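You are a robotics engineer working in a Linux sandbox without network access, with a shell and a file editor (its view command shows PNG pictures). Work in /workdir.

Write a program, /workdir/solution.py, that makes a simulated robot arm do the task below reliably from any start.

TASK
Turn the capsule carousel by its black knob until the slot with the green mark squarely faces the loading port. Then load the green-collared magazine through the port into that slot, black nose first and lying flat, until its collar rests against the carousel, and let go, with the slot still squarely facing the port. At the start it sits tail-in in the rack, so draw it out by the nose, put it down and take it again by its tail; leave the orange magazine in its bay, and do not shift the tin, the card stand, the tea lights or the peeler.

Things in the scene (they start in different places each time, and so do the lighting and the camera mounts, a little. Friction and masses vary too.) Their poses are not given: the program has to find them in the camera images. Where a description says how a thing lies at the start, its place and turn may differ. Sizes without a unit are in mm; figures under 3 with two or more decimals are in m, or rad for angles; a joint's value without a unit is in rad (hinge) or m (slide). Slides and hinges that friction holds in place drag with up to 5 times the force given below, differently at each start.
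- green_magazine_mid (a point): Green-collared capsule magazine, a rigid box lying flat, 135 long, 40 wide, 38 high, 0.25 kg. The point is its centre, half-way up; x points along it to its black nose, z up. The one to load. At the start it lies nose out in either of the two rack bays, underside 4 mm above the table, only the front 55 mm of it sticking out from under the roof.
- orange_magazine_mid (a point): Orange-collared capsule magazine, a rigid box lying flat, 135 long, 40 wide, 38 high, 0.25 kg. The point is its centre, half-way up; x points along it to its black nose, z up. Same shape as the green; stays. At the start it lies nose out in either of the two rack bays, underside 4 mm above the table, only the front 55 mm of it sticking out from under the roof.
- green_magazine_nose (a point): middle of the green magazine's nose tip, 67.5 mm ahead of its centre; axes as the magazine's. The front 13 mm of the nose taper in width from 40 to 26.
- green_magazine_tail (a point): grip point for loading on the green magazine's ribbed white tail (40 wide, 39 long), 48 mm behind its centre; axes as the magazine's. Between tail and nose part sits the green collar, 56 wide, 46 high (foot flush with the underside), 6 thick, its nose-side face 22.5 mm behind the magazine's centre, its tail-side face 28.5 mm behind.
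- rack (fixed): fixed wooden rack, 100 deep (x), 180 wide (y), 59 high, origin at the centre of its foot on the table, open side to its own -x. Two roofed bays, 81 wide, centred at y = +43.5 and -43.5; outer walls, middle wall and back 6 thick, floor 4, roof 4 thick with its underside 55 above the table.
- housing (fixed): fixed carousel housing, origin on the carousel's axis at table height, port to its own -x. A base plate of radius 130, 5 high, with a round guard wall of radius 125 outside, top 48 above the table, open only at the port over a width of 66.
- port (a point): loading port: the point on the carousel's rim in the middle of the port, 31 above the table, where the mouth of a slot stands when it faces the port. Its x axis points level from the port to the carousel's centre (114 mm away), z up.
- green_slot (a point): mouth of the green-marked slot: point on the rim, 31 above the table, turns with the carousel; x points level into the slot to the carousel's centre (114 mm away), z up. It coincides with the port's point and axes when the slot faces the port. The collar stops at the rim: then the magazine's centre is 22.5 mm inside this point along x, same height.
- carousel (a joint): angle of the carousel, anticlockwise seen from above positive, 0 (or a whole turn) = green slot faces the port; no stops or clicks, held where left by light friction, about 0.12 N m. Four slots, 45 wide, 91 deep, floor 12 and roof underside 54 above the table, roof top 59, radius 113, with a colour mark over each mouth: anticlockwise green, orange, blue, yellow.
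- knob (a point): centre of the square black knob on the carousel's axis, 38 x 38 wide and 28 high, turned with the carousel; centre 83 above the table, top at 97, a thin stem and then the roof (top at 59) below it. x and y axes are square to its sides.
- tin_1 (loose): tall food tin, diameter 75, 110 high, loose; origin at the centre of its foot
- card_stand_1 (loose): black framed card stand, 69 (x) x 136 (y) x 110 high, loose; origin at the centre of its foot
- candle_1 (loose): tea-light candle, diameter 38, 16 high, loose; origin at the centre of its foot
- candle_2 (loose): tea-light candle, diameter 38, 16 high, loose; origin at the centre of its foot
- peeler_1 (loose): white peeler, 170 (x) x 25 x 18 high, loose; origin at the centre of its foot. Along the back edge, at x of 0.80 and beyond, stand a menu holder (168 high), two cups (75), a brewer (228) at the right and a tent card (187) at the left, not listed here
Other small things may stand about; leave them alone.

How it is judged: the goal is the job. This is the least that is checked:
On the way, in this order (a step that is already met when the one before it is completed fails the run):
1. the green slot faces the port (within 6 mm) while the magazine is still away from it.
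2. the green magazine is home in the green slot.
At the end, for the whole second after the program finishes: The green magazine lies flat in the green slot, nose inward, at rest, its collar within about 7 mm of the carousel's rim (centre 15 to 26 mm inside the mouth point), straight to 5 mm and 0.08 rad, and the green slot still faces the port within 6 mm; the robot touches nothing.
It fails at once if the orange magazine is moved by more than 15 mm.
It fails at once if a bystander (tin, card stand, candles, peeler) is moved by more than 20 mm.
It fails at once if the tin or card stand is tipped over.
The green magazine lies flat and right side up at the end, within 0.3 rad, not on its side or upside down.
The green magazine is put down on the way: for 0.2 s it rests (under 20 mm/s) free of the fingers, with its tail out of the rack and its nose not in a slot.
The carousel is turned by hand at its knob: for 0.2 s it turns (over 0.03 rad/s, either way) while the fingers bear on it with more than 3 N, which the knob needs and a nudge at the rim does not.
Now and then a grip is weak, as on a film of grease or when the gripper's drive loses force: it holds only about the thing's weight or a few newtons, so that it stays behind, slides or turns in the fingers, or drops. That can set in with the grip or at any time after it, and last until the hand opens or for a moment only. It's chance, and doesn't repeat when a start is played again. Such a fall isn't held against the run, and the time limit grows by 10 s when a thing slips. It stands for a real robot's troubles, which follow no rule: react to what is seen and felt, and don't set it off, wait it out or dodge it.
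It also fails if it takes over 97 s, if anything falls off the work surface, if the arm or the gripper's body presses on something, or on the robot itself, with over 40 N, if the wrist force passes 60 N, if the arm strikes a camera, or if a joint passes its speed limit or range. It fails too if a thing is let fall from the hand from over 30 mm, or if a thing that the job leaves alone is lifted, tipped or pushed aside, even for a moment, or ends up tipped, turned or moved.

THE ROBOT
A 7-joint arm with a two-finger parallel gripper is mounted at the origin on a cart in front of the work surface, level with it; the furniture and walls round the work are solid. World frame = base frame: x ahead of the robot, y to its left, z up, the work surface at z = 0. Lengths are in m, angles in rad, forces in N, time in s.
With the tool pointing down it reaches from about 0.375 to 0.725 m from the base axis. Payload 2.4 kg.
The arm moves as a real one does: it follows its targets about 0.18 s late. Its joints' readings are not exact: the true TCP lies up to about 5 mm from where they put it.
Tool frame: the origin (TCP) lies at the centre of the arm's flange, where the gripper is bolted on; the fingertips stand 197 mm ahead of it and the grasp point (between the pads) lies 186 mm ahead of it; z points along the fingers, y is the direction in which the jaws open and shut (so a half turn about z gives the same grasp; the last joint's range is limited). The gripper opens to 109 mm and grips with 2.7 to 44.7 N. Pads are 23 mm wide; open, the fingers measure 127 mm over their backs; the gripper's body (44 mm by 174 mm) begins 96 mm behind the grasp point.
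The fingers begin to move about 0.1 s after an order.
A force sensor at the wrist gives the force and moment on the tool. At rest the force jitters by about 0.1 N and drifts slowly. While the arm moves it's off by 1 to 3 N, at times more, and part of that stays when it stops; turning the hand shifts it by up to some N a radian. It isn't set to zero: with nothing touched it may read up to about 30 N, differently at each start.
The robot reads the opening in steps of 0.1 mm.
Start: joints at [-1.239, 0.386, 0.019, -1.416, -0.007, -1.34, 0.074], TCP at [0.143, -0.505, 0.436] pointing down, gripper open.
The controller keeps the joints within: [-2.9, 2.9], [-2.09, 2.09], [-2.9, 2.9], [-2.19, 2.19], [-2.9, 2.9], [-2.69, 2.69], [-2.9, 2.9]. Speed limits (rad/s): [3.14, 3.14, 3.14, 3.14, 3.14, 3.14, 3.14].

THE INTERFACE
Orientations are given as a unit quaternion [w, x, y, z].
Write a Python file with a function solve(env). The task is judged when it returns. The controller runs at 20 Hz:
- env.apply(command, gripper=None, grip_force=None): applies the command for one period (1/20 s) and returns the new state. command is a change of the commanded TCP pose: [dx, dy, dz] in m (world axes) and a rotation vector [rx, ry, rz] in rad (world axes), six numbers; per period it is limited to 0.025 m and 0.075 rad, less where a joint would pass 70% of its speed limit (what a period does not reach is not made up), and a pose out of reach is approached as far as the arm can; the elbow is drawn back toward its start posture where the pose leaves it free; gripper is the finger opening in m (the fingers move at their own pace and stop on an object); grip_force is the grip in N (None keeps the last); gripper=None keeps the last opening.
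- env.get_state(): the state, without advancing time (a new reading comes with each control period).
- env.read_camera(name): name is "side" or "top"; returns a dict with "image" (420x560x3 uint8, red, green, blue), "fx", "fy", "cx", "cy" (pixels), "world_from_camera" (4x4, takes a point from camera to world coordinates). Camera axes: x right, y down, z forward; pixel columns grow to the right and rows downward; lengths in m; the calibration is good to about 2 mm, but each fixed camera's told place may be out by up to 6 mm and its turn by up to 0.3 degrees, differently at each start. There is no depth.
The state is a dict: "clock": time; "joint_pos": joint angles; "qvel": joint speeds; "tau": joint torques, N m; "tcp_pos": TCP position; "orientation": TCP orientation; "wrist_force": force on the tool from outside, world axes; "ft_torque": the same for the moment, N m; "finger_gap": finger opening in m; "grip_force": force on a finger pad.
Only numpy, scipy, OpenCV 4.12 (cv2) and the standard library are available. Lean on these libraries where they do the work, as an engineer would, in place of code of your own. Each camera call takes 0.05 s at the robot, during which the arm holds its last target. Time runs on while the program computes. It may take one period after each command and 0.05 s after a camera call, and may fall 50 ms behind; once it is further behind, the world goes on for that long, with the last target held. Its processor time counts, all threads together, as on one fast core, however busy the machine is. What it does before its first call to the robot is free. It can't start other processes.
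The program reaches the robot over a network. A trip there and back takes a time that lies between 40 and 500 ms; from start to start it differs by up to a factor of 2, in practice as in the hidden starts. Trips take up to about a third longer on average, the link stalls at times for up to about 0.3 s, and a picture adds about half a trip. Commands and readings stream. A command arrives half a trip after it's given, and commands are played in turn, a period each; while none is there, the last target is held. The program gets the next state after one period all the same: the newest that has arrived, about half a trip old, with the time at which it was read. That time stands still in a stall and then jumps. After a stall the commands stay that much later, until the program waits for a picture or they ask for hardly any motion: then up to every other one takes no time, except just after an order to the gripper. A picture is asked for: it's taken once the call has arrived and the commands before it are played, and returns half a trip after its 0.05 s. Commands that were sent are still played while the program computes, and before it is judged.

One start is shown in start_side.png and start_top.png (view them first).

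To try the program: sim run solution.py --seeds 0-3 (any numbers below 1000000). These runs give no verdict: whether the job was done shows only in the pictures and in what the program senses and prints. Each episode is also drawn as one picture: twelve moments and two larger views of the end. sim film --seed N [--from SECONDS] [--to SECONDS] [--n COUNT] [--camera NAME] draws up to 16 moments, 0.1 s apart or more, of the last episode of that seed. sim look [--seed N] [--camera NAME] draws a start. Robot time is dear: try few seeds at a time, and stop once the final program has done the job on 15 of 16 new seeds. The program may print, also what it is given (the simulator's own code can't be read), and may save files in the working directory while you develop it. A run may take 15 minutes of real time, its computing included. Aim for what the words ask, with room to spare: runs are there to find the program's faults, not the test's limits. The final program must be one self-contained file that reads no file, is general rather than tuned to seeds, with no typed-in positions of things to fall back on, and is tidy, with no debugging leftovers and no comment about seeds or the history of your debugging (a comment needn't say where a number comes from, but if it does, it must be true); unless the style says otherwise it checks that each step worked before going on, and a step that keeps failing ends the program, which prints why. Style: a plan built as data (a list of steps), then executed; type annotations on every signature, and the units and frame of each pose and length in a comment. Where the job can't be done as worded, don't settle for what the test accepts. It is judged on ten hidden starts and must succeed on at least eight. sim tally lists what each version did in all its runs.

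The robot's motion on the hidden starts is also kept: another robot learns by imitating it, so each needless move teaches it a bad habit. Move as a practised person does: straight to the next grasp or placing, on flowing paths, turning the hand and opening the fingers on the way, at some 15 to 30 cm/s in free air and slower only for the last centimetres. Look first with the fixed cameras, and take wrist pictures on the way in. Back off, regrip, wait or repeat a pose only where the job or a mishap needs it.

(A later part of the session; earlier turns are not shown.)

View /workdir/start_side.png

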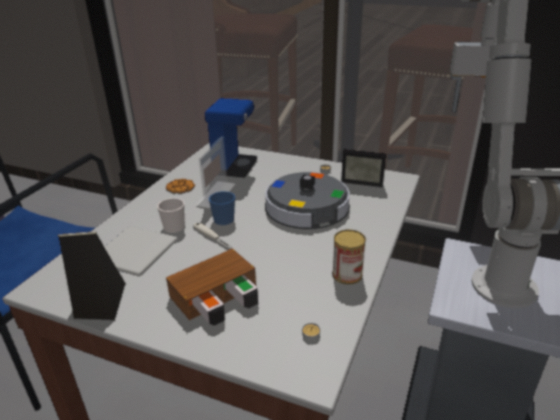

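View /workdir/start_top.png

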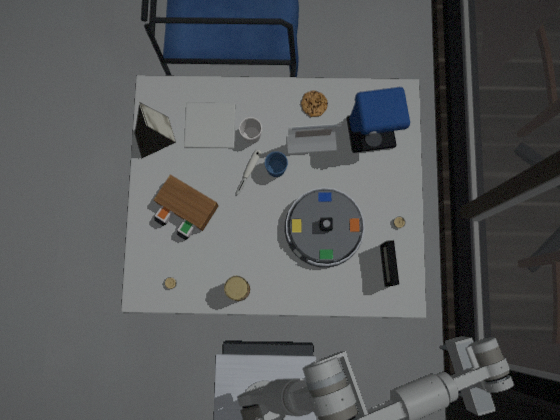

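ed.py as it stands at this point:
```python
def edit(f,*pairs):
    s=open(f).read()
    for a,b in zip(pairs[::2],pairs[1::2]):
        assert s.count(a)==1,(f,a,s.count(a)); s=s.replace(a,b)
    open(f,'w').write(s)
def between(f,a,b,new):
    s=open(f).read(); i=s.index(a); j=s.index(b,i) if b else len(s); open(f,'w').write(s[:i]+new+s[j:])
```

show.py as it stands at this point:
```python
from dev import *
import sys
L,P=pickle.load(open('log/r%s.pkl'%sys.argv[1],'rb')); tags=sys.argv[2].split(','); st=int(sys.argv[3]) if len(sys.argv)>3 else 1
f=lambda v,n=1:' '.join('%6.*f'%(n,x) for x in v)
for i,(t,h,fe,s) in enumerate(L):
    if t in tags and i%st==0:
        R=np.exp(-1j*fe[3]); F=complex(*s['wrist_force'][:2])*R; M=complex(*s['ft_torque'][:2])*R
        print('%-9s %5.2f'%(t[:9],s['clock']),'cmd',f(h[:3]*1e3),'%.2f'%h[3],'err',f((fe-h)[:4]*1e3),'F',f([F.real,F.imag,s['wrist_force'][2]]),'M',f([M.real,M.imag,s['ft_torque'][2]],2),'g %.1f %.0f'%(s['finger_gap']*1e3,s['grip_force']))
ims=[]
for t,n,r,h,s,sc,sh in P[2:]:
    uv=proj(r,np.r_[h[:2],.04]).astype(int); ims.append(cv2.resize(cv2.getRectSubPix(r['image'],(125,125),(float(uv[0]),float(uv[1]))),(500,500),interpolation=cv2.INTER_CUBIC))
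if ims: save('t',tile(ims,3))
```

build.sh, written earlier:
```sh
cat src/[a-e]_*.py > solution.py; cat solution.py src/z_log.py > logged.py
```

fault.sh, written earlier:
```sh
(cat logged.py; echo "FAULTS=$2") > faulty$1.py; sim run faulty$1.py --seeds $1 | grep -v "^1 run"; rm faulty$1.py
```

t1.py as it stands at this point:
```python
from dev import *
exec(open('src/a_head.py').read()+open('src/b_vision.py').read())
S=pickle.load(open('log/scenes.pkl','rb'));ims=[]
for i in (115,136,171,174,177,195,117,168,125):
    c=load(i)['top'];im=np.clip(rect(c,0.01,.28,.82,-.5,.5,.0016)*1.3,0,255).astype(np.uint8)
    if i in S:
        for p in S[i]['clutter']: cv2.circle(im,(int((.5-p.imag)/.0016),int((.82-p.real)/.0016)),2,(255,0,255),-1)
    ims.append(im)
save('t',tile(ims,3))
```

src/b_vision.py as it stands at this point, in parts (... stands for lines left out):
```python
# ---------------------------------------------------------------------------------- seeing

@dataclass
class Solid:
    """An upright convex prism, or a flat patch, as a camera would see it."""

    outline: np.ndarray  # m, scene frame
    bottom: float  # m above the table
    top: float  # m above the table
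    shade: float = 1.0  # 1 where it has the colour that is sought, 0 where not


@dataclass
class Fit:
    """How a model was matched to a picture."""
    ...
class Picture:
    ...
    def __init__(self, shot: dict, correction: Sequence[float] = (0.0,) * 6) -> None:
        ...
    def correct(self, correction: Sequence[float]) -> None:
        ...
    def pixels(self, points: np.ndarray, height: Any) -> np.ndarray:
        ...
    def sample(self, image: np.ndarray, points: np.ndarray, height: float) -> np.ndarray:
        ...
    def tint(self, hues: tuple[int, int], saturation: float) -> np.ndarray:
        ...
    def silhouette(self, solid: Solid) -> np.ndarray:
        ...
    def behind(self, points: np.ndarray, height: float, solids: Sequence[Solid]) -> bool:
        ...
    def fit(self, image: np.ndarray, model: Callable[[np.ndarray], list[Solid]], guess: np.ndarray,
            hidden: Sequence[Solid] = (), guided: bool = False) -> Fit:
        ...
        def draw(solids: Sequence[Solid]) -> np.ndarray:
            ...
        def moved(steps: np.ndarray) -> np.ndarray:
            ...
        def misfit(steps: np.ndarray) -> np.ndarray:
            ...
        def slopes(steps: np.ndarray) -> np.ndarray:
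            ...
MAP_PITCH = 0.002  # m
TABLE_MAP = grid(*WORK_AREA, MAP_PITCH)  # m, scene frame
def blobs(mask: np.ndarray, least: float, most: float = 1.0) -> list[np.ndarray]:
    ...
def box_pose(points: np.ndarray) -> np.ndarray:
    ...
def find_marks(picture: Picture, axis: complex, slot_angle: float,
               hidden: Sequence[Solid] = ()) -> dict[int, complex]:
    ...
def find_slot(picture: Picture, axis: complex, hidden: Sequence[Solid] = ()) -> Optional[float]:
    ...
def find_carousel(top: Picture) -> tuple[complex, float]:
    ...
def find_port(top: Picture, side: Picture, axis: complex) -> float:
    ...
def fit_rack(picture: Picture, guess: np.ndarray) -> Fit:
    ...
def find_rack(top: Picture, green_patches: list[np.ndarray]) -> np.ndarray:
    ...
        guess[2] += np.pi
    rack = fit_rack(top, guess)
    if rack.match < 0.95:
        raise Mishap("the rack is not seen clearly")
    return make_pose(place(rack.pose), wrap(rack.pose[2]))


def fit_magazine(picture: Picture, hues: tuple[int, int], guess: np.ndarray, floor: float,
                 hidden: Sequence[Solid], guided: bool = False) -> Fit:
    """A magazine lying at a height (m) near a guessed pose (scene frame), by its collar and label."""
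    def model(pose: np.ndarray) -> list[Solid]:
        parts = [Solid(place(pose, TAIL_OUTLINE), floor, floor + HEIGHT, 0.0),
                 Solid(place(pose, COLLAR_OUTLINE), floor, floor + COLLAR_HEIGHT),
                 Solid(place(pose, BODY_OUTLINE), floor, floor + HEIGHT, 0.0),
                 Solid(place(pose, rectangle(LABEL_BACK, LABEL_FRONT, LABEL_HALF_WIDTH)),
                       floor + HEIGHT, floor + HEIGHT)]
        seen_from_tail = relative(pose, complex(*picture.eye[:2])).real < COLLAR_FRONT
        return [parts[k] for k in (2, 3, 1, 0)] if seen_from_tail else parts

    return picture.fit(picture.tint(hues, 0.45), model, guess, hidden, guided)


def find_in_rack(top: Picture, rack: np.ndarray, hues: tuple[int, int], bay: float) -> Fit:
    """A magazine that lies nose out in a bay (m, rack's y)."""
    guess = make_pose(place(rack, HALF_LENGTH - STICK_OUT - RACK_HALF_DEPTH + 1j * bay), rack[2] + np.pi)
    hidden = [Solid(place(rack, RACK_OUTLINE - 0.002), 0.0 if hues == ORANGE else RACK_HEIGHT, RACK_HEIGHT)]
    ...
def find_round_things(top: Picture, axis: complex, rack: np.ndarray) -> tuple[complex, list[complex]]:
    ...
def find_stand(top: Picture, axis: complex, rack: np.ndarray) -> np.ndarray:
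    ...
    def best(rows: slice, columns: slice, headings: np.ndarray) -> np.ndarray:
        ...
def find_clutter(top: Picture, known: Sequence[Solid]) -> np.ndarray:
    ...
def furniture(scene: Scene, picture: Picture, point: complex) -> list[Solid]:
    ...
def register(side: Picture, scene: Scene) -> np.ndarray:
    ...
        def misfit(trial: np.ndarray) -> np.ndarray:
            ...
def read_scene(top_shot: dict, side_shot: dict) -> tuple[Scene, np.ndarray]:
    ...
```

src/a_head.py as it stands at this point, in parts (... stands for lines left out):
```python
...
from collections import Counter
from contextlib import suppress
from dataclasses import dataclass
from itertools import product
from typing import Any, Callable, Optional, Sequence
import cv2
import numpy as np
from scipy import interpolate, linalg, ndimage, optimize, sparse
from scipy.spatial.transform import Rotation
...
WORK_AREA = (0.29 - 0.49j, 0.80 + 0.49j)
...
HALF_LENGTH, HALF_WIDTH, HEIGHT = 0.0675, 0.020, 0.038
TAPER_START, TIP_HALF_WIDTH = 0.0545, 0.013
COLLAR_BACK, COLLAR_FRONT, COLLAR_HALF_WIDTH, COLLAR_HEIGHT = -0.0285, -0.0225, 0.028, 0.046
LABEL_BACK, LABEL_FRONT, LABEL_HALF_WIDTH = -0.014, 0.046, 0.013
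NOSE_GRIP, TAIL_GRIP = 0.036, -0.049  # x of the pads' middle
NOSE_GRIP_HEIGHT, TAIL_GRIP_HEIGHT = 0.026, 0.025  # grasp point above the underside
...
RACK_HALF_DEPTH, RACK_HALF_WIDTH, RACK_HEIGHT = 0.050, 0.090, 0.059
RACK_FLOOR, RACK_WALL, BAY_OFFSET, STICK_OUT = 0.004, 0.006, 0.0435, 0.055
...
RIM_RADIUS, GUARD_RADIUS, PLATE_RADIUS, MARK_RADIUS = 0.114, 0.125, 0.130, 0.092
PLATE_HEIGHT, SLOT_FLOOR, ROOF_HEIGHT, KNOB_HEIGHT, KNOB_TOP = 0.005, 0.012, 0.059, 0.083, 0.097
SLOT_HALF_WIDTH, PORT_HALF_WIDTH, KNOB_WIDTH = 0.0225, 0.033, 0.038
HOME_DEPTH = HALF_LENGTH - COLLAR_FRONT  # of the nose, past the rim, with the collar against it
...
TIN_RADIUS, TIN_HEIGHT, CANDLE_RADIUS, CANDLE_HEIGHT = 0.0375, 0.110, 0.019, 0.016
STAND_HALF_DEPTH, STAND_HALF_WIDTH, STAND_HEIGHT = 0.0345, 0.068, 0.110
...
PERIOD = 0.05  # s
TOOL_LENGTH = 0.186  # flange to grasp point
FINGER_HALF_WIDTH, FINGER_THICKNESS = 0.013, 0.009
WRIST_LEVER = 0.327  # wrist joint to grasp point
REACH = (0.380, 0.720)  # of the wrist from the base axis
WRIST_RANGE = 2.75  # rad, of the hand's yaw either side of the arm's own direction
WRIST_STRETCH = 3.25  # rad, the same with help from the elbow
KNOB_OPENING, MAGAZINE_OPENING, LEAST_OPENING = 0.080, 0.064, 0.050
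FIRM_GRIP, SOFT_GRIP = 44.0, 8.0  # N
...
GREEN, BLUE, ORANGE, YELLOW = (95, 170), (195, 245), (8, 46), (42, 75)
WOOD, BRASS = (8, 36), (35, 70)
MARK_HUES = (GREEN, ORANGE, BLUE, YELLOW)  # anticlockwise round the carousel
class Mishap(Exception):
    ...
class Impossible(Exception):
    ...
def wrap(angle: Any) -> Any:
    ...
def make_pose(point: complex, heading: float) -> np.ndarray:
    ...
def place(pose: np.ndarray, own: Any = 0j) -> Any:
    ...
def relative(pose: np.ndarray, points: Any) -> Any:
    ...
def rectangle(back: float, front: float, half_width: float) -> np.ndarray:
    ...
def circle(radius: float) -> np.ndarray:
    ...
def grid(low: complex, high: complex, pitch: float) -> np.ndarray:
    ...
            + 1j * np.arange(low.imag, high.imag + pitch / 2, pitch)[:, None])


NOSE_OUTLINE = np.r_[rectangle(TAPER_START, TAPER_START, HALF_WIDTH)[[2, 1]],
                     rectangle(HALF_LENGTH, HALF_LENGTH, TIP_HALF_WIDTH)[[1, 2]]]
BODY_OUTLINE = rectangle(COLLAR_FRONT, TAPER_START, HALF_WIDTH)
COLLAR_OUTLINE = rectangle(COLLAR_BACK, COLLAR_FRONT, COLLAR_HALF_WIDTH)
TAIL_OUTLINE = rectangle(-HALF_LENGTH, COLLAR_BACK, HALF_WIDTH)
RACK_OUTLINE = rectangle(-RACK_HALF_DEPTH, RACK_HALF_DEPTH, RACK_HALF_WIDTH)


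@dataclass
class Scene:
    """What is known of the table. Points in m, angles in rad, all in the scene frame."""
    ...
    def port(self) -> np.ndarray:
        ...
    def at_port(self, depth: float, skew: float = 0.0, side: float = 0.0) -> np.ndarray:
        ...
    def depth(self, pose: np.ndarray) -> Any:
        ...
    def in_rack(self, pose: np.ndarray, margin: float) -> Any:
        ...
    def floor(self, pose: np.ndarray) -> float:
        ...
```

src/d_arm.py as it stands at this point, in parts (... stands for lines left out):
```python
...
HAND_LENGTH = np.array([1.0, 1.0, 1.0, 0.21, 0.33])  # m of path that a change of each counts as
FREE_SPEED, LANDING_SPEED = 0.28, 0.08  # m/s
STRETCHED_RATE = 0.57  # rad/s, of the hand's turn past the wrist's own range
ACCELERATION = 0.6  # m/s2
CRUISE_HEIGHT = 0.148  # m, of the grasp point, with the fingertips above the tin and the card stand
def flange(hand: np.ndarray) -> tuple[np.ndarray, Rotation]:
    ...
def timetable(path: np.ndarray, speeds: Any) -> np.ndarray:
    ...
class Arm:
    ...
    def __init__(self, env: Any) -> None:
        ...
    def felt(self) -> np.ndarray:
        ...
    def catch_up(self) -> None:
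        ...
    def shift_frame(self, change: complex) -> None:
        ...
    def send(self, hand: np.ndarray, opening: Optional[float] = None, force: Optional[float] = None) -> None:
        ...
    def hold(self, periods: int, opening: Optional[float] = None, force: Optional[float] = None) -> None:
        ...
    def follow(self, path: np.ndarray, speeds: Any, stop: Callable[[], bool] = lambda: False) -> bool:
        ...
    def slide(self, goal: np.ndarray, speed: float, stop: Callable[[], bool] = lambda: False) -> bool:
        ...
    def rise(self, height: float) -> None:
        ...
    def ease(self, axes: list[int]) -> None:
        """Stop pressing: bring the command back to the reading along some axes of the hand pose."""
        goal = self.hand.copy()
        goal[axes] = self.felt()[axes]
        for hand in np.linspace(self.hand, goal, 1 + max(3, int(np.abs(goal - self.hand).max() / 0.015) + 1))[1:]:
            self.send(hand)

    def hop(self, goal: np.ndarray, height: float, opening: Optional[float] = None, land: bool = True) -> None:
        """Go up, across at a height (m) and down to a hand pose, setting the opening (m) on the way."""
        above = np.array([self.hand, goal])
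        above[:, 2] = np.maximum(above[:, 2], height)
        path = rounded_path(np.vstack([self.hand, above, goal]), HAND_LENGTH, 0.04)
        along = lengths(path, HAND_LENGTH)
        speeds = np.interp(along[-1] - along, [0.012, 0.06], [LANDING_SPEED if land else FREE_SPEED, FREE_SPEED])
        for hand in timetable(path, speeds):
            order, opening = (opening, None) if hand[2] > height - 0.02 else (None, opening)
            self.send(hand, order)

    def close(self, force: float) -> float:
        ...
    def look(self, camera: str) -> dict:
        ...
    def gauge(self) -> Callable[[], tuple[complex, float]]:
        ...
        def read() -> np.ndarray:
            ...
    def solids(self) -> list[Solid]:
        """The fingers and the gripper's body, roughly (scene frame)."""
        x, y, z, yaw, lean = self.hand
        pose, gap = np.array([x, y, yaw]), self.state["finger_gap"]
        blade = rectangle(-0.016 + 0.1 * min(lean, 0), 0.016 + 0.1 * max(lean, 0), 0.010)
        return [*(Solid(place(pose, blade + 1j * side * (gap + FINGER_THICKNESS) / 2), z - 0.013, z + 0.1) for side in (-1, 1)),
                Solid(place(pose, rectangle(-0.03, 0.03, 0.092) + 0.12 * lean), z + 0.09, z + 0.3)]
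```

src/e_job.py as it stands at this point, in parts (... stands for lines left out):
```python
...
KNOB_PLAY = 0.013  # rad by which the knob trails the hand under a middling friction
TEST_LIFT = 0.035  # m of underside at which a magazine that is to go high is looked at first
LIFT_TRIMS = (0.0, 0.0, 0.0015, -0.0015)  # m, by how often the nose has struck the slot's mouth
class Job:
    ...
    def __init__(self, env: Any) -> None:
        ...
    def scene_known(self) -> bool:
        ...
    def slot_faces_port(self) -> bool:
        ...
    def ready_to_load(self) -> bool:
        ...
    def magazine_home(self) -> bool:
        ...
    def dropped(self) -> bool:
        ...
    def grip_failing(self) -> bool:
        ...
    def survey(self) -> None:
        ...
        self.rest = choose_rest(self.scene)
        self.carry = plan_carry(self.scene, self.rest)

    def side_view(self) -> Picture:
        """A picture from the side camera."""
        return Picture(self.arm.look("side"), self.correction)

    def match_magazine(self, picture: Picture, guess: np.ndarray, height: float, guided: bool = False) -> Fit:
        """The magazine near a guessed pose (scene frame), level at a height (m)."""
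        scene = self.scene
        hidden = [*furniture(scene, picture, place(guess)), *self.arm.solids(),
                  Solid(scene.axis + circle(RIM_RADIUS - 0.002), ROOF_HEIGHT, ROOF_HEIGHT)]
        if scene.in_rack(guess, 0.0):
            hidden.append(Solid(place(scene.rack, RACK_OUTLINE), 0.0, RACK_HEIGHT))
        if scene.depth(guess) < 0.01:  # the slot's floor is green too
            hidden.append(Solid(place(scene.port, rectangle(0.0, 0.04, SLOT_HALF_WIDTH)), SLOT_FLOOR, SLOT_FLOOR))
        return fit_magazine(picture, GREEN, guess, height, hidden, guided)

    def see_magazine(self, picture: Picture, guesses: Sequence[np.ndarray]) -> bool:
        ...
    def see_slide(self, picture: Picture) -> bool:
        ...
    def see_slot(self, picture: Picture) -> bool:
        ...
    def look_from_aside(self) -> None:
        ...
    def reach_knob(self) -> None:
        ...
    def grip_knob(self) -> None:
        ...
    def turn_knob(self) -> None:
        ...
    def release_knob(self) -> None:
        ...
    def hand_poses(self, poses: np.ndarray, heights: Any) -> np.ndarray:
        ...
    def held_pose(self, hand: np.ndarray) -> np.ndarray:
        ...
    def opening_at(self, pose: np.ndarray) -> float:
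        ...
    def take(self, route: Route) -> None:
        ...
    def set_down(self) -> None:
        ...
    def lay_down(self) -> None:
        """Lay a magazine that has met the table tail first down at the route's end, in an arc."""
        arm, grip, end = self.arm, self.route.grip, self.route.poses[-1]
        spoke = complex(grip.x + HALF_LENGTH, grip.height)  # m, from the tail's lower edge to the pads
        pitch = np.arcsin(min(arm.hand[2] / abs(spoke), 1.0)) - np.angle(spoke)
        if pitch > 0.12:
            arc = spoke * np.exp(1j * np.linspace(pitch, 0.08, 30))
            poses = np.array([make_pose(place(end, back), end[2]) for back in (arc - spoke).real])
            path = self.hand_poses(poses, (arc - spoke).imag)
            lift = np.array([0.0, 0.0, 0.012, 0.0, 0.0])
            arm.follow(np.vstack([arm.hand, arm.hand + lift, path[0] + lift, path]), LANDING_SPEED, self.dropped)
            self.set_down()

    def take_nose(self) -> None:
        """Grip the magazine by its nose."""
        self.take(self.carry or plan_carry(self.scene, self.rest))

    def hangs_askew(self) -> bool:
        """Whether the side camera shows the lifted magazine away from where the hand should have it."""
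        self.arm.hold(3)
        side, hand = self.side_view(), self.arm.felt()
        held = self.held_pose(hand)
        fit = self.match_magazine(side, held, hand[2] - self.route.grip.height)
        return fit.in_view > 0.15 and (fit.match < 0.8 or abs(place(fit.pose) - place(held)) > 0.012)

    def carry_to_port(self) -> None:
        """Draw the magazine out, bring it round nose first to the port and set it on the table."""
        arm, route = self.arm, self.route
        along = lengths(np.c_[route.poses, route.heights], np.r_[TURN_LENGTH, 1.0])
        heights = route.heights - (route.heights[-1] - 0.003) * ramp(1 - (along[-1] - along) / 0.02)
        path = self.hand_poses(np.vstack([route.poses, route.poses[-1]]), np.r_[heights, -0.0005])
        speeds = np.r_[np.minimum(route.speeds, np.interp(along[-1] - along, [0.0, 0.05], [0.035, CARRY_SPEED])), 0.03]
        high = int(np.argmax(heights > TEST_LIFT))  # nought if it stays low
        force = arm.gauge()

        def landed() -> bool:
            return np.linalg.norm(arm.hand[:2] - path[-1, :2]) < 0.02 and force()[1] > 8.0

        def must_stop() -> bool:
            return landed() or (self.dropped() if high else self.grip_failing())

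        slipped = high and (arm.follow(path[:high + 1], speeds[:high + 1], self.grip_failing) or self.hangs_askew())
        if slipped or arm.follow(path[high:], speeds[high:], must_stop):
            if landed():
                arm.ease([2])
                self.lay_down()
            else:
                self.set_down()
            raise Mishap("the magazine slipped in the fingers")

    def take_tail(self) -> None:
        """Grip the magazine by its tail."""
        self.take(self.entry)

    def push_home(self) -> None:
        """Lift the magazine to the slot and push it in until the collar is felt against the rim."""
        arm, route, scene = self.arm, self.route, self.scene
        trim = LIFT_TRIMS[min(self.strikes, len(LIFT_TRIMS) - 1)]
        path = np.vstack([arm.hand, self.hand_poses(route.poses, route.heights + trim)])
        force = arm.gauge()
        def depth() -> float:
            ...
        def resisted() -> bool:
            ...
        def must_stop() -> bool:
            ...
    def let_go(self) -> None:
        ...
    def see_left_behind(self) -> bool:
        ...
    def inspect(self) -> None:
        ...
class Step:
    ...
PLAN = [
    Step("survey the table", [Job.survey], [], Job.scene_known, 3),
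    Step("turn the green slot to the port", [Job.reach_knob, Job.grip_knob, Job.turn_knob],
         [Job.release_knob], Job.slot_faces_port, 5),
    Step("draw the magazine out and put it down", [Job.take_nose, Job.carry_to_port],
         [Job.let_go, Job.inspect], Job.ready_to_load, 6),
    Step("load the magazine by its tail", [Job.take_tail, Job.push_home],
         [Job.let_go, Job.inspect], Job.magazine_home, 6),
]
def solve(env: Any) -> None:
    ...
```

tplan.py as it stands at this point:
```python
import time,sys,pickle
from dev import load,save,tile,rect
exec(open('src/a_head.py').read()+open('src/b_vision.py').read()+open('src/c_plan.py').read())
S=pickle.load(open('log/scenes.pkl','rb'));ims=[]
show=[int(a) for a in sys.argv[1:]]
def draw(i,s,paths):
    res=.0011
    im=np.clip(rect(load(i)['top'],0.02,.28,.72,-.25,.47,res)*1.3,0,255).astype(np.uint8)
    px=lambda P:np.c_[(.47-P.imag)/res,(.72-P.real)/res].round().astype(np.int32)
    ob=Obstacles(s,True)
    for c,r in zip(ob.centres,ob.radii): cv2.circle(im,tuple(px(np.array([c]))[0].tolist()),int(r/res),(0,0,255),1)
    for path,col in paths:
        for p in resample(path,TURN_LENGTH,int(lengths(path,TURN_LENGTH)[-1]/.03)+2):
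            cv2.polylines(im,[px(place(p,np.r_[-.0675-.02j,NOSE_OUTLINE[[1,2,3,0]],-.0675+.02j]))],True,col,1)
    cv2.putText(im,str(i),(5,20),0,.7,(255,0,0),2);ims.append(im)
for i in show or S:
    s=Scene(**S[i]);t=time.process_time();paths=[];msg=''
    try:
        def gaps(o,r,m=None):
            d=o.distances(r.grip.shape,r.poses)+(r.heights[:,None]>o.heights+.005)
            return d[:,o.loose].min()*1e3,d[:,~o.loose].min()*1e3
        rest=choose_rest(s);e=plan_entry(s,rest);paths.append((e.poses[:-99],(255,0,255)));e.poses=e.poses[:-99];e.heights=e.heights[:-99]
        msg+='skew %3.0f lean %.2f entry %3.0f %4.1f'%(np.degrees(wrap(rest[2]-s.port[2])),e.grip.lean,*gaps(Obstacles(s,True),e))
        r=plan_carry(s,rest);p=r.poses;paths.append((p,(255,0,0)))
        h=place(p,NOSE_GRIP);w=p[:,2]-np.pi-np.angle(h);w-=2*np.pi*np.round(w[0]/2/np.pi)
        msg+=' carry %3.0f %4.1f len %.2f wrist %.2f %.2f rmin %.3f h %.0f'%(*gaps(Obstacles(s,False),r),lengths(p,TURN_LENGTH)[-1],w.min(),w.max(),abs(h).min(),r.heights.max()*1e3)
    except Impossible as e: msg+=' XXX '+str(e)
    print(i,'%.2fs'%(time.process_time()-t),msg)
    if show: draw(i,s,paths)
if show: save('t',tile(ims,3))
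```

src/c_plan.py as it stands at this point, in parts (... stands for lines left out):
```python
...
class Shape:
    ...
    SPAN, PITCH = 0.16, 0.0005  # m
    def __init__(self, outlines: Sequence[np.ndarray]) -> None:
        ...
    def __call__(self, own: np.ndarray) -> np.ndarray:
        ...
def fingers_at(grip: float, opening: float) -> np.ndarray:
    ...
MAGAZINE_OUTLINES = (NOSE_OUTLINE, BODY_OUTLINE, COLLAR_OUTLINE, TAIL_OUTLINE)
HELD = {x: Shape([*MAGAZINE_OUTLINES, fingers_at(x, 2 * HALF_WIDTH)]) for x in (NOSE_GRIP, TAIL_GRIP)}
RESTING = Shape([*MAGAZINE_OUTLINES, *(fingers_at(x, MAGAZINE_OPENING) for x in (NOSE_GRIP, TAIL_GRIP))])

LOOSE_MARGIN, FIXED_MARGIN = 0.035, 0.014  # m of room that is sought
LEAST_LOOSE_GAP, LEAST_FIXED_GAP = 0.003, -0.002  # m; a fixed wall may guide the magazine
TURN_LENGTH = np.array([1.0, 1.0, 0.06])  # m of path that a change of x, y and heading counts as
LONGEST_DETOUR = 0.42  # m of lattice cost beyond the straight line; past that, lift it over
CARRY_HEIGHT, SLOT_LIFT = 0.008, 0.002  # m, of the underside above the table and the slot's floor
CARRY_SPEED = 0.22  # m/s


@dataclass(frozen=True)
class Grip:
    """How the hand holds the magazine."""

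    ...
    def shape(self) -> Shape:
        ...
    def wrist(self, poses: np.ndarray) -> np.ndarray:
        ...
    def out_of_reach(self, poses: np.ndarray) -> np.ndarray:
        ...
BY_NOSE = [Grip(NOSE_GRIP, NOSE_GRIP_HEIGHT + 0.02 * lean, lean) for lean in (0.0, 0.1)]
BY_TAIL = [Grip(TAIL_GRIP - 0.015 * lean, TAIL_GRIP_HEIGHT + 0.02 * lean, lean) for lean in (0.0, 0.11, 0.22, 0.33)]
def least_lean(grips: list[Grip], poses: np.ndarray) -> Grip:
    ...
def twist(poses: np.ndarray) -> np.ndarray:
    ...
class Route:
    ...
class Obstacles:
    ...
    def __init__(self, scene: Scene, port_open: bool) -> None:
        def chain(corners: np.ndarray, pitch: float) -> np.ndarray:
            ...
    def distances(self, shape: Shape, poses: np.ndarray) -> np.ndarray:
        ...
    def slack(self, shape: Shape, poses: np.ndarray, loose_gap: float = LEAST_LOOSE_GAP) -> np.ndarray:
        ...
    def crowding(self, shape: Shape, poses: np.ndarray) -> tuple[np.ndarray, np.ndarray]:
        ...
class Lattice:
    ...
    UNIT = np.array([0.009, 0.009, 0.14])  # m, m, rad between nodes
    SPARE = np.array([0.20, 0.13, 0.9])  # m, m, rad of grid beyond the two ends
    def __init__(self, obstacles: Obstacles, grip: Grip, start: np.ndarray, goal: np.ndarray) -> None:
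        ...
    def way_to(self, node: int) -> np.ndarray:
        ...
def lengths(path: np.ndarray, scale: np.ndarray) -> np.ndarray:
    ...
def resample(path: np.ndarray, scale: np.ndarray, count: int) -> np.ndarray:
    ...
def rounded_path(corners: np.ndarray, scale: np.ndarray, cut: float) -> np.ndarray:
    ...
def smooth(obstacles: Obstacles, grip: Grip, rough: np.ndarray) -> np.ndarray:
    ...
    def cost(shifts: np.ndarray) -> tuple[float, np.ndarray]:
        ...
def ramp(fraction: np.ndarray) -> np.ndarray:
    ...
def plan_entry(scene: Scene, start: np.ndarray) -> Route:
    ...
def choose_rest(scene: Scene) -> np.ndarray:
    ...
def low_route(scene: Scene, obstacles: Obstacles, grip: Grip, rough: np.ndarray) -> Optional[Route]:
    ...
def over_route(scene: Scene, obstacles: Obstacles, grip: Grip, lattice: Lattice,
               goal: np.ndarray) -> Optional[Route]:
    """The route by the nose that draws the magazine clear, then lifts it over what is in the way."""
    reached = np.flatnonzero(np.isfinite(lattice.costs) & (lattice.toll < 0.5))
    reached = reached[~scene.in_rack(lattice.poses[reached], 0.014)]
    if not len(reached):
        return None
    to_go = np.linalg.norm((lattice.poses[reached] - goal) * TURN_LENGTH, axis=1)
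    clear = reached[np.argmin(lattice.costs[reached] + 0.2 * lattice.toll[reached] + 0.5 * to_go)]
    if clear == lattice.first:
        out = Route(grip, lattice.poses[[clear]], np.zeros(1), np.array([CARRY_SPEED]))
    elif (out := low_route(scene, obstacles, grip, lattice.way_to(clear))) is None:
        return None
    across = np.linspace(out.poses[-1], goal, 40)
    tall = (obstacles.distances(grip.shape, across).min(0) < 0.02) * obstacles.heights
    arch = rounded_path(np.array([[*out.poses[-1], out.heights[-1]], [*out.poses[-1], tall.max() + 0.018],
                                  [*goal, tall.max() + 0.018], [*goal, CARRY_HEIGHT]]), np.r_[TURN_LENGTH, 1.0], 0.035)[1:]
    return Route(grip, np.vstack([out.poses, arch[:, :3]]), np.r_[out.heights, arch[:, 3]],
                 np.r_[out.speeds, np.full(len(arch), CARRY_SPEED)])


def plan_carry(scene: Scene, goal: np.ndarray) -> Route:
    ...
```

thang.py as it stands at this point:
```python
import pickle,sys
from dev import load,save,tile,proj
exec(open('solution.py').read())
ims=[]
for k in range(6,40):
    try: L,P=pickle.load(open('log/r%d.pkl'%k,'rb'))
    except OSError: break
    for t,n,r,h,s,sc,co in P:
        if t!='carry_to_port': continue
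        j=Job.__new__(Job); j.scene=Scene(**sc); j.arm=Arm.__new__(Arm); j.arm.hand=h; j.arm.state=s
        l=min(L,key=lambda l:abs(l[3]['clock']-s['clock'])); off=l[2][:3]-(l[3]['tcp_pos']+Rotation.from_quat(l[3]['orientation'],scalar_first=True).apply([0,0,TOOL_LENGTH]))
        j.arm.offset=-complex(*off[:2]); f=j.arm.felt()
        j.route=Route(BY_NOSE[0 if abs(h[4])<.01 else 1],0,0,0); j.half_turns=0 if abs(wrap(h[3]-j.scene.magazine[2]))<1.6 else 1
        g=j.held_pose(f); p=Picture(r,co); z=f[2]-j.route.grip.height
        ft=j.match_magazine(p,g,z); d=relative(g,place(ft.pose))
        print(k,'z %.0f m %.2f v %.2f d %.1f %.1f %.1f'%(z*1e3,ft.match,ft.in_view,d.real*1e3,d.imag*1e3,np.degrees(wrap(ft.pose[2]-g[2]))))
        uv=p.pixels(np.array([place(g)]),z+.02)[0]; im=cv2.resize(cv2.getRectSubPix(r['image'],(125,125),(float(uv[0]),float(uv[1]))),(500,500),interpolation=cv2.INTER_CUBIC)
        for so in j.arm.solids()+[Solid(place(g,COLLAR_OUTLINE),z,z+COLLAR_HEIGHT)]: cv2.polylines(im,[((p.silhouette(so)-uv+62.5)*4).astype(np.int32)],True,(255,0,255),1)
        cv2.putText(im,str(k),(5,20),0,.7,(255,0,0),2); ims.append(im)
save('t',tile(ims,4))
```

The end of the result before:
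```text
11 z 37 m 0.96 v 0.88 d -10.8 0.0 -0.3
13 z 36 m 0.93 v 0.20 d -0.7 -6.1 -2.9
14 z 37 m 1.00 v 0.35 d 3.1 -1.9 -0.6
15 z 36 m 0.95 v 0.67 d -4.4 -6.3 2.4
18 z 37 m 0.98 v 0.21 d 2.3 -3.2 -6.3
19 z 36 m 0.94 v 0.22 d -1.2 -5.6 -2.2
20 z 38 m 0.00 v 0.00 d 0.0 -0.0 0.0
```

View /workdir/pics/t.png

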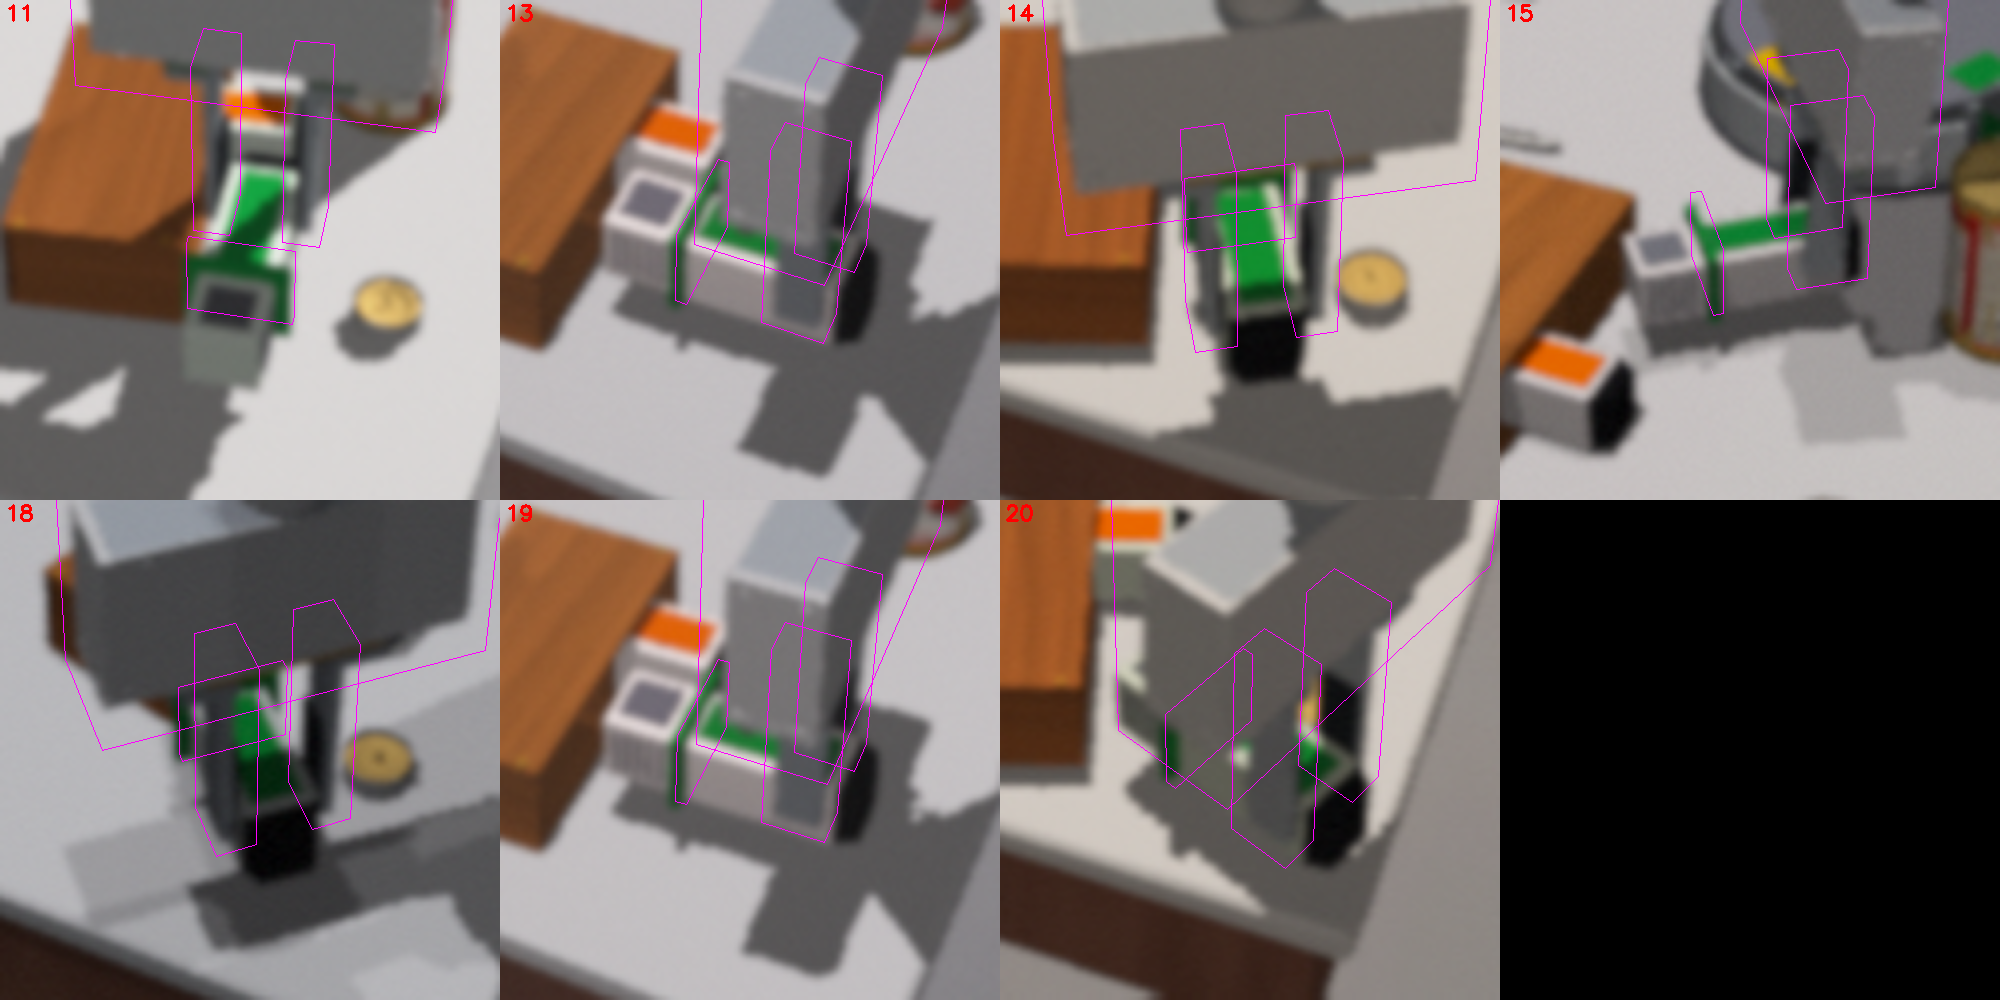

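```bash
cd /workdir && export OMP_NUM_THREADS=1; python - <<'E'
from ed import *
between('src/b_vision.py','def fit_magazine','        seen_from_tail','''def fit_magazine(picture: Picture, hues: tuple[int, int], guess: np.ndarray, floor: float,
                 hidden: Sequence[Solid], guided: bool = False, droop: float = 0.0) -> Fit:
    """A magazine at a height (m) near a guessed pose (scene frame), by its collar and label.

    Its tail may hang from the nose grip by a droop (m down per m along).
    """
    def model(pose: np.ndarray) -> list[Solid]:
        def part(outline: np.ndarray, bottom: float, top: float, shade: float) -> Solid:
            underside = floor + droop * (outline.real - NOSE_GRIP)
            return Solid(place(pose, outline), underside + bottom, underside + top, shade)

        parts = [part(TAIL_OUTLINE, 0.0, HEIGHT, 0.0), part(COLLAR_OUTLINE, 0.0, COLLAR_HEIGHT, 1.0),
                 part(BODY_OUTLINE, 0.0, HEIGHT, 0.0), part(LABEL_OUTLINE, HEIGHT, HEIGHT, 1.0)]
''')
edit('src/b_vision.py',"    bottom: float  # m above the table\n    top: float  # m above the table","    bottom: Any  # m above the table, one height or one for each corner\n    top: Any  # m, likewise")
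edit('src/a_head.py',"TAIL_OUTLINE = rect","LABEL_OUTLINE = rectangle(LABEL_BACK, LABEL_FRONT, LABEL_HALF_WIDTH)\nTAIL_OUTLINE = rect")
edit('src/d_arm.py',"rectangle(-0.03, 0.03, 0.092) + 0.12 * lean), z + 0.09,","rectangle(-0.026, 0.026, 0.090) + 0.12 * lean), z + 0.094,",
"rectangle(-0.016 + 0.1 * min(lean, 0), 0.016 + 0.1 * max(lean, 0), 0.010)","rectangle(-0.015 + 0.1 * min(lean, 0), 0.015 + 0.1 * max(lean, 0), 0.009)")
edit('src/e_job.py',"height: float, guided: bool = False) -> Fit:","height: float,\n                       guided: bool, droop: float = 0.0) -> Fit:",
"guess, height, hidden, guided)","guess, height, hidden, guided, droop)",
'"""The magazine near a guessed pose (scene frame), level at a height (m)."""','"""As fit_magazine, at a guessed pose (scene frame) and a height (m), allowing for what may hide it."""')
between('src/e_job.py','    def hangs_askew','    def take_tail','''    def droops(self) -> bool:
        """Whether the side camera shows that the lifted magazine's tail has stayed on the table."""
        self.arm.hold(3)
        side, hand = self.side_view(), self.arm.felt()
        held, height = self.held_pose(hand), hand[2] - self.route.grip.height
        level, drooping = (self.match_magazine(side, held, height, True, droop)
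                           for droop in (0.0, height / (NOSE_GRIP + HALF_LENGTH)))
        return drooping.match > max(level.match + 0.03, 0.6) or (level.in_view > 0.3 and level.match < 0.6)

    def carry_to_port(self) -> None:
        """Draw the magazine out, bring it round nose first to the port and set it on the table."""
        arm, route = self.arm, self.route
        along = lengths(np.c_[route.poses, route.heights], np.r_[TURN_LENGTH, 1.0])
        to_go = along[-1] - along
        heights = route.heights - (route.heights[-1] - 0.003) * ramp(1 - to_go / 0.02)
        path = self.hand_poses(np.vstack([route.poses, route.poses[-1]]), np.r_[heights, -0.0005])
        speeds = np.r_[np.minimum(route.speeds, np.interp(to_go, [0.0, 0.05], [0.035, CARRY_SPEED])), 0.03]
        test = int(np.argmax(heights > TEST_LIFT)) or len(path) - 1  # the end, if it stays low
        if arm.follow(path[:test + 1], speeds[:test + 1], self.grip_failing) or (test < len(heights) and self.droops()):
            self.set_down()
            raise Mishap("the magazine slipped in the fingers")
        if test < len(heights):
            self.carry_over(path[test:], speeds[test:])

    def carry_over(self, path: np.ndarray, speeds: np.ndarray) -> None:
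        """Follow hand poses over what is in the way, within speeds (m/s), and come down at their end.

        There is nowhere to put the magazine down on the way, so a failing grip is dealt with at the end.
        """
        arm = self.arm
        force, weakened = arm.gauge(), False

        def must_stop() -> bool:
            nonlocal weakened
            weakened = weakened or self.grip_failing()
            arrived = np.linalg.norm(arm.hand[:2] - path[-1, :2]) < 0.001
            return self.dropped() or (arrived and (weakened or force()[1] > 8.0))

        if arm.follow(path, speeds, must_stop):
            if not self.dropped():
                if force()[1] > 8.0:
                    arm.ease([2])
                else:
                    self.set_down()
                self.lay_down()
            raise Mishap("the magazine slipped in the fingers")

''')
edit('src/c_plan.py',"""    tall = (obstacles.distances(grip.shape, across).min(0) < 0.02) * obstacles.heights
    arch = rounded_path(np.array([[*out.poses[-1], out.heights[-1]], [*out.poses[-1], tall.max() + 0.018],
                                  [*goal, tall.max() + 0.018], [*goal, CARRY_HEIGHT]]), np.r_[TURN_LENGTH, 1.0], 0.035)[1:]
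""","""    top = obstacles.heights[obstacles.distances(grip.shape, across).min(0) < 0.02].max(initial=0.0) + SWING_ROOM
    corners = np.array([[*out.poses[-1], out.heights[-1]], [*out.poses[-1], top], [*goal, top], [*goal, CARRY_HEIGHT]])
    arch = rounded_path(corners, np.r_[TURN_LENGTH, 1.0], 0.06)[1:]
""","CARRY_SPEED = 0.22","SWING_ROOM = 0.085  # m under a lifted magazine, enough for it to hang from the nose\nCARRY_SPEED = 0.22")
E
sh build.sh; sed -i 's/ft=j.match_magazine(p,g,z);/ft=j.match_magazine(p,g,z,True); f2=j.match_magazine(p,g,z,True,z\/.1035); print("   droop m %.2f v %.2f"%(f2.match,f2.in_view),end=" ");/' thang.py; python thang.py
```

```text
   droop m 0.91 v 0.90 11 z 37 m 0.96 v 0.91 d -10.8 0.1 -0.1
   droop m 0.86 v 0.29 13 z 36 m 0.92 v 0.26 d -1.9 -3.4 -0.2
   droop m 0.95 v 0.52 14 z 37 m 0.99 v 0.44 d 2.1 -1.1 -0.0
   droop m 0.85 v 0.63 15 z 36 m 0.92 v 0.66 d -3.7 -4.9 0.5
   droop m 0.80 v 0.48 18 z 37 m 0.95 v 0.34 d 2.2 -2.8 -0.2
   droop m 0.86 v 0.30 19 z 36 m 0.93 v 0.27 d -2.2 -3.3 -0.2
   droop m 0.81 v 0.05 20 z 38 m 0.98 v 0.03 d -5.1 2.4 -0.2
```

```bash
cd /workdir && export OMP_NUM_THREADS=1; python - <<'E'
from ed import *
edit('src/e_job.py',"max(level.match + 0.03, 0.6)","max(level.match, 0.6)")
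between('src/e_job.py','        test = int(np.argmax','    def take_tail','''        high = int(np.argmax(heights > TEST_LIFT))  # nought if it stays low
        force, weakened = arm.gauge(), False

        def within(distance: float) -> bool:
            return np.linalg.norm(arm.hand[:2] - path[-1, :2]) < distance

        def landed() -> bool:
            return within(0.02) and force()[1] > 8.0

        def must_stop() -> bool:
            nonlocal weakened
            weakened = weakened or self.grip_failing()
            # High up there is nowhere to put it down before the end.
            return landed() or self.dropped() or (weakened and (within(0.001) or not high))

        if high and (arm.follow(path[:high + 1], speeds[:high + 1], self.grip_failing) or self.droops()):
            self.set_down()
        elif arm.follow(path[high:], speeds[high:], must_stop):
            if landed():
                arm.ease([2])
            else:
                self.set_down()
            self.lay_down()
        else:
            return
        raise Mishap("the magazine slipped in the fingers")

''')
edit('src/e_job.py',"        if pitch > 0.12:","        if pitch > 0.12 and not self.dropped():")
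E
sh build.sh; (sh fault.sh 126 "[('carry_to_port',0.3,99,'grease')]" > o1.txt &  sh fault.sh 20 "[('carry_to_port',5.2,99,'drive')]" > o2.txt; wait); cat o1.txt o2.txt
```

```text
seed 126: ran (28.81 s, 0.38 s of it while the program computed)
  peaks (forces smoothed over 0.04 s; joint_speed as a share of its limit): {'wrist_N': 15.03, 'joint_speed': 0.45}
  printed:
    0.3 survey axis 0.5299 -0.0682 turn -79 skew 0 h 195
    6.3 turn_knob offset -2.9 2.5 grip 44
    6.9 release_knob slot err mm -0.3
       inject ('carry_to_port', 0.3, 99, 'grease')
    14.2 carry_to_port grip 44 ['0.55/0.67', '0.83/0.68']
    While trying to draw the magazine out and put it down: the magazine slipped in the fingers.
    14.6 inspect seen-held -2.6 0.0 0.0deg depth -128.7 match ['0.94/0.69'] slot -0.3
    20.5 carry_to_port grip 44 ['0.94/0.64', '0.80/0.61']
    20.9 inspect seen-held -1.3 0.0 0.0deg depth -33.5 match ['0.95/0.62'] slot -0.3
    26.0 push_home depth 88.7 lean 0.33 lift 13.8 grip 44
    27.5 inspect seen-held 1.7 -0.0 0.0deg depth 90.4 match ['0.99/0.36'] slot 0.4
    Done: the green magazine is home and its slot faces the port.
    log 22
seed 126 drawn, picture: /workdir/pics/film_41_126.png
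seed 20: ran (27.12 s, 0.36 s of it while the program computed)
  peaks (forces smoothed over 0.04 s; joint_speed as a share of its limit): {'wrist_N': 14.52, 'joint_speed': 0.48}
  printed:
    0.3 survey axis 0.6395 -0.1708 turn -154 skew 0 h 195
    7.5 turn_knob offset 0.5 8.2 grip 44
    8.0 release_knob slot err mm 1.9
       inject ('carry_to_port', 5.2, 99, 'drive')
    18.9 carry_to_port grip 3 ['0.95/0.67', '0.82/0.62']
    While trying to draw the magazine out and put it down: the magazine slipped in the fingers.
    19.3 inspect seen-held -3.9 -0.0 0.0deg depth -35.9 match ['0.97/0.33'] slot 1.9
    24.3 push_home depth 90.2 lean 0.00 lift 13.9 grip 44
    25.7 inspect seen-held 0.9 0.0 0.0deg depth 91.2 match ['0.99/0.48'] slot 1.2
    Done: the green magazine is home and its slot faces the port.
    log 21
seed 20 drawn, picture: /workdir/pics/film_40_20.png
```

```bash
cd /workdir && sim film --seed 20 --from 12.5 --to 20 --n 16 --camera side; python show.py 21 carry_to_port 4 | tail -28
```

```text
picture: /workdir/pics/part_1_20.png
carry_to_ 13.20 cmd  375.0  211.3   32.5 0.74 err   27.9   27.0   -0.9 -137.2 F   -0.6  -15.5   -0.2 M  -0.24   0.05   0.11 g 39.9 44
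carry_to_ 13.40 cmd  352.6  200.4   33.2 0.67 err   30.7   16.7   -1.3   37.6 F   -2.7  -15.8    0.2 M  -0.20   0.11   0.10 g 39.9 44
carry_to_ 13.60 cmd  349.6  199.7   47.1 0.66 err    9.9    2.5  -14.4   37.4 F   -2.1  -15.7   -0.5 M  -0.21   0.25   0.09 g 39.9 44
carry_to_ 13.80 cmd  349.6  199.7   60.7 0.66 err   -0.0    0.0  -18.1    7.3 F   -1.5  -16.2   -0.7 M  -0.20   0.26   0.09 g 39.9 44
carry_to_ 14.00 cmd  349.6  199.7   61.2 0.66 err   -1.1    0.3   -3.4    2.2 F   -0.6  -16.0   -0.4 M  -0.22   0.16   0.09 g 39.9 44
carry_to_ 14.38 cmd  349.6  199.7   64.6 0.66 err   -0.7   -0.4   -2.3    0.7 F   -0.3  -15.7   -0.7 M  -0.22   0.16   0.09 g 39.9 44
carry_to_ 14.55 cmd  349.6  199.7   88.6 0.66 err   -0.8   -0.6  -24.0    0.6 F   -0.7  -15.5   -1.3 M  -0.21   0.16   0.10 g 39.9 44
carry_to_ 14.78 cmd  349.6  199.7  130.9 0.66 err   -0.3   -0.7  -49.4    1.1 F   -0.5  -16.2   -1.7 M  -0.21   0.17   0.10 g 39.9 44
carry_to_ 14.98 cmd  350.2  198.4  174.4 0.66 err   -0.6    0.5  -60.2   -6.1 F   -1.1  -15.5   -1.2 M  -0.20   0.16   0.10 g 39.9 44
carry_to_ 15.18 cmd  356.6  184.2  205.4 0.75 err   -6.7   14.7  -48.8  -85.4 F   -2.4  -15.0    0.2 M  -0.16   0.15   0.08 g 39.9 44
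carry_to_ 15.38 cmd  369.9  156.0  219.3 0.91 err  -17.0   35.7  -25.9 -198.2 F   -0.9  -16.8    0.5 M  -0.17   0.15   0.07 g 39.9 44
carry_to_ 15.58 cmd  385.5  125.7  221.0 1.10 err  -22.3   43.7   -6.5 -252.4 F   -4.5  -17.3   -0.3 M  -0.23   0.18   0.02 g 39.9 44
carry_to_ 15.78 cmd  401.8   96.3  221.0 1.29 err  -24.1   43.8    1.2 -264.7 F   -7.3  -18.0   -1.2 M  -0.23   0.22  -0.04 g 39.9 44
carry_to_ 15.98 cmd  418.6   67.8  221.0 1.48 err  -25.0   42.6    3.0 -268.3 F   -9.3  -17.9   -0.3 M  -0.22   0.25  -0.11 g 39.9 44
carry_to_ 16.18 cmd  435.6   40.4  221.0 1.67 err  -25.5   41.3    3.2 -271.0 F  -12.1  -15.6   -2.1 M  -0.22   0.28  -0.17 g 39.9 44
carry_to_ 16.38 cmd  452.8   14.0  221.0 1.87 err  -25.6   39.7    3.3 -274.6 F  -16.5  -14.3    0.1 M  -0.20   0.32  -0.26 g 39.9 44
carry_to_ 16.58 cmd  469.6  -11.4  221.0 2.06 err  -25.4   37.7    3.4 -279.8 F  -20.3  -12.2   -0.8 M  -0.17   0.34  -0.31 g 39.9 44
carry_to_ 16.78 cmd  485.9  -35.6  216.6 2.26 err  -25.4   37.2    7.9 -289.5 F  -20.0   -9.8   -0.4 M  -0.15   0.36  -0.37 g 39.9 44
carry_to_ 16.98 cmd  497.7  -53.3  196.4 2.41 err  -18.6   29.1   26.0 -234.3 F  -23.8   -6.7    0.2 M  -0.09   0.35  -0.43 g 39.9 44
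carry_to_ 17.18 cmd  501.6  -59.1  156.2 2.46 err   -8.7   11.9   53.1 -117.8 F  -23.7   -2.8    0.8 M   0.00   0.42  -0.45 g 39.9 44
carry_to_ 17.38 cmd  501.6  -59.1  112.2 2.46 err    0.8    0.5   66.5  -25.5 F  -24.4   -2.3    0.2 M  -0.06   0.40  -0.47 g 39.9 44
carry_to_ 17.58 cmd  501.6  -59.1   70.7 2.46 err    2.8   -1.2   65.6   -3.8 F  -24.9   -1.5    0.0 M  -0.05   0.38  -0.48 g 39.9 44
carry_to_ 17.77 cmd  501.6  -59.1   46.4 2.46 err    3.1   -2.3   47.1   -2.7 F  -23.6   -1.7   -0.1 M  -0.06   0.38  -0.47 g 39.9 44
carry_to_ 17.98 cmd  501.6  -59.1   38.6 2.46 err    3.4   -2.4   23.5   -1.3 F  -24.7   -1.9    2.3 M  -0.02   0.36  -0.48 g 40.0 3
carry_to_ 18.18 cmd  501.6  -59.1   36.0 2.46 err    0.8   -1.8    8.9   -2.5 F  -23.7   -1.5    1.2 M  -0.06   0.29  -0.48 g 40.0 3
carry_to_ 18.38 cmd  501.6  -59.1   33.0 2.46 err   -0.1   -0.8    6.4   -0.0 F  -23.8   -1.6    1.3 M  -0.07   0.31  -0.46 g 40.0 3
carry_to_ 18.58 cmd  501.6  -59.1   30.0 2.46 err   -0.6   -0.4    5.9    0.7 F  -23.9   -1.9    1.5 M  -0.07   0.30  -0.48 g 40.0 3
carry_to_ 18.78 cmd  501.6  -59.1   27.1 2.46 err   -0.9   -0.3    5.5    0.5 F  -23.8   -1.9    1.5 M  -0.07   0.29  -0.47 g 40.0 3
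```

```bash
cd /workdir && (sh fault.sh 175 "[('carry_to_port',5.0,0.4,'drive')]" > o1.txt &  sh fault.sh 20 "[('carry_to_port',3.2,99,'drive')]" > o2.txt; wait); cat o1.txt o2.txt
```

```text
seed 175: ran (31.07 s, 0.33 s of it while the program computed)
  peaks (forces smoothed over 0.04 s; joint_speed as a share of its limit): {'wrist_N': 24.83, 'joint_speed': 0.6}
  printed:
    0.3 survey axis 0.6499 -0.1635 turn -75 skew 0 h 144
    6.2 turn_knob offset 1.4 6.0 grip 44
    6.6 release_knob slot err mm -0.1
       inject ('carry_to_port', 5.0, 0.4, 'drive')
    22.8 carry_to_port grip 3 ['0.95/0.34', '0.81/0.49']
    While trying to draw the magazine out and put it down: the magazine slipped in the fingers.
    23.2 inspect seen-held -10.1 0.0 0.0deg depth -44.6 match ['0.97/0.98'] slot -0.1
    28.4 push_home depth 92.0 lean 0.00 lift 13.8 grip 44
    29.7 inspect seen-held -2.6 -0.0 0.0deg depth 89.5 match ['0.98/0.55'] slot -1.2
    Done: the green magazine is home and its slot faces the port.
    log 24
seed 175 drawn, picture: /workdir/pics/film_43_175.png
seed 20: stopped at 23.27 s: the force at the wrist passed 60 N (23.27 s, 0.33 s of it while the program computed)
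  peaks (forces smoothed over 0.04 s; joint_speed as a share of its limit): {'wrist_N': 61.02, 'joint_speed': 0.66}
  printed:
    0.3 survey axis 0.6395 -0.1708 turn -154 skew 0 h 195
    7.5 turn_knob offset 0.5 8.2 grip 44
    8.0 release_knob slot err mm 1.9
       inject ('carry_to_port', 3.2, 99, 'drive')
    23.2 carry_to_port grip 3 ['0.95/0.67', '0.82/0.62']
    log 23
seed 20 drawn, picture: /workdir/pics/film_42_20.png
```

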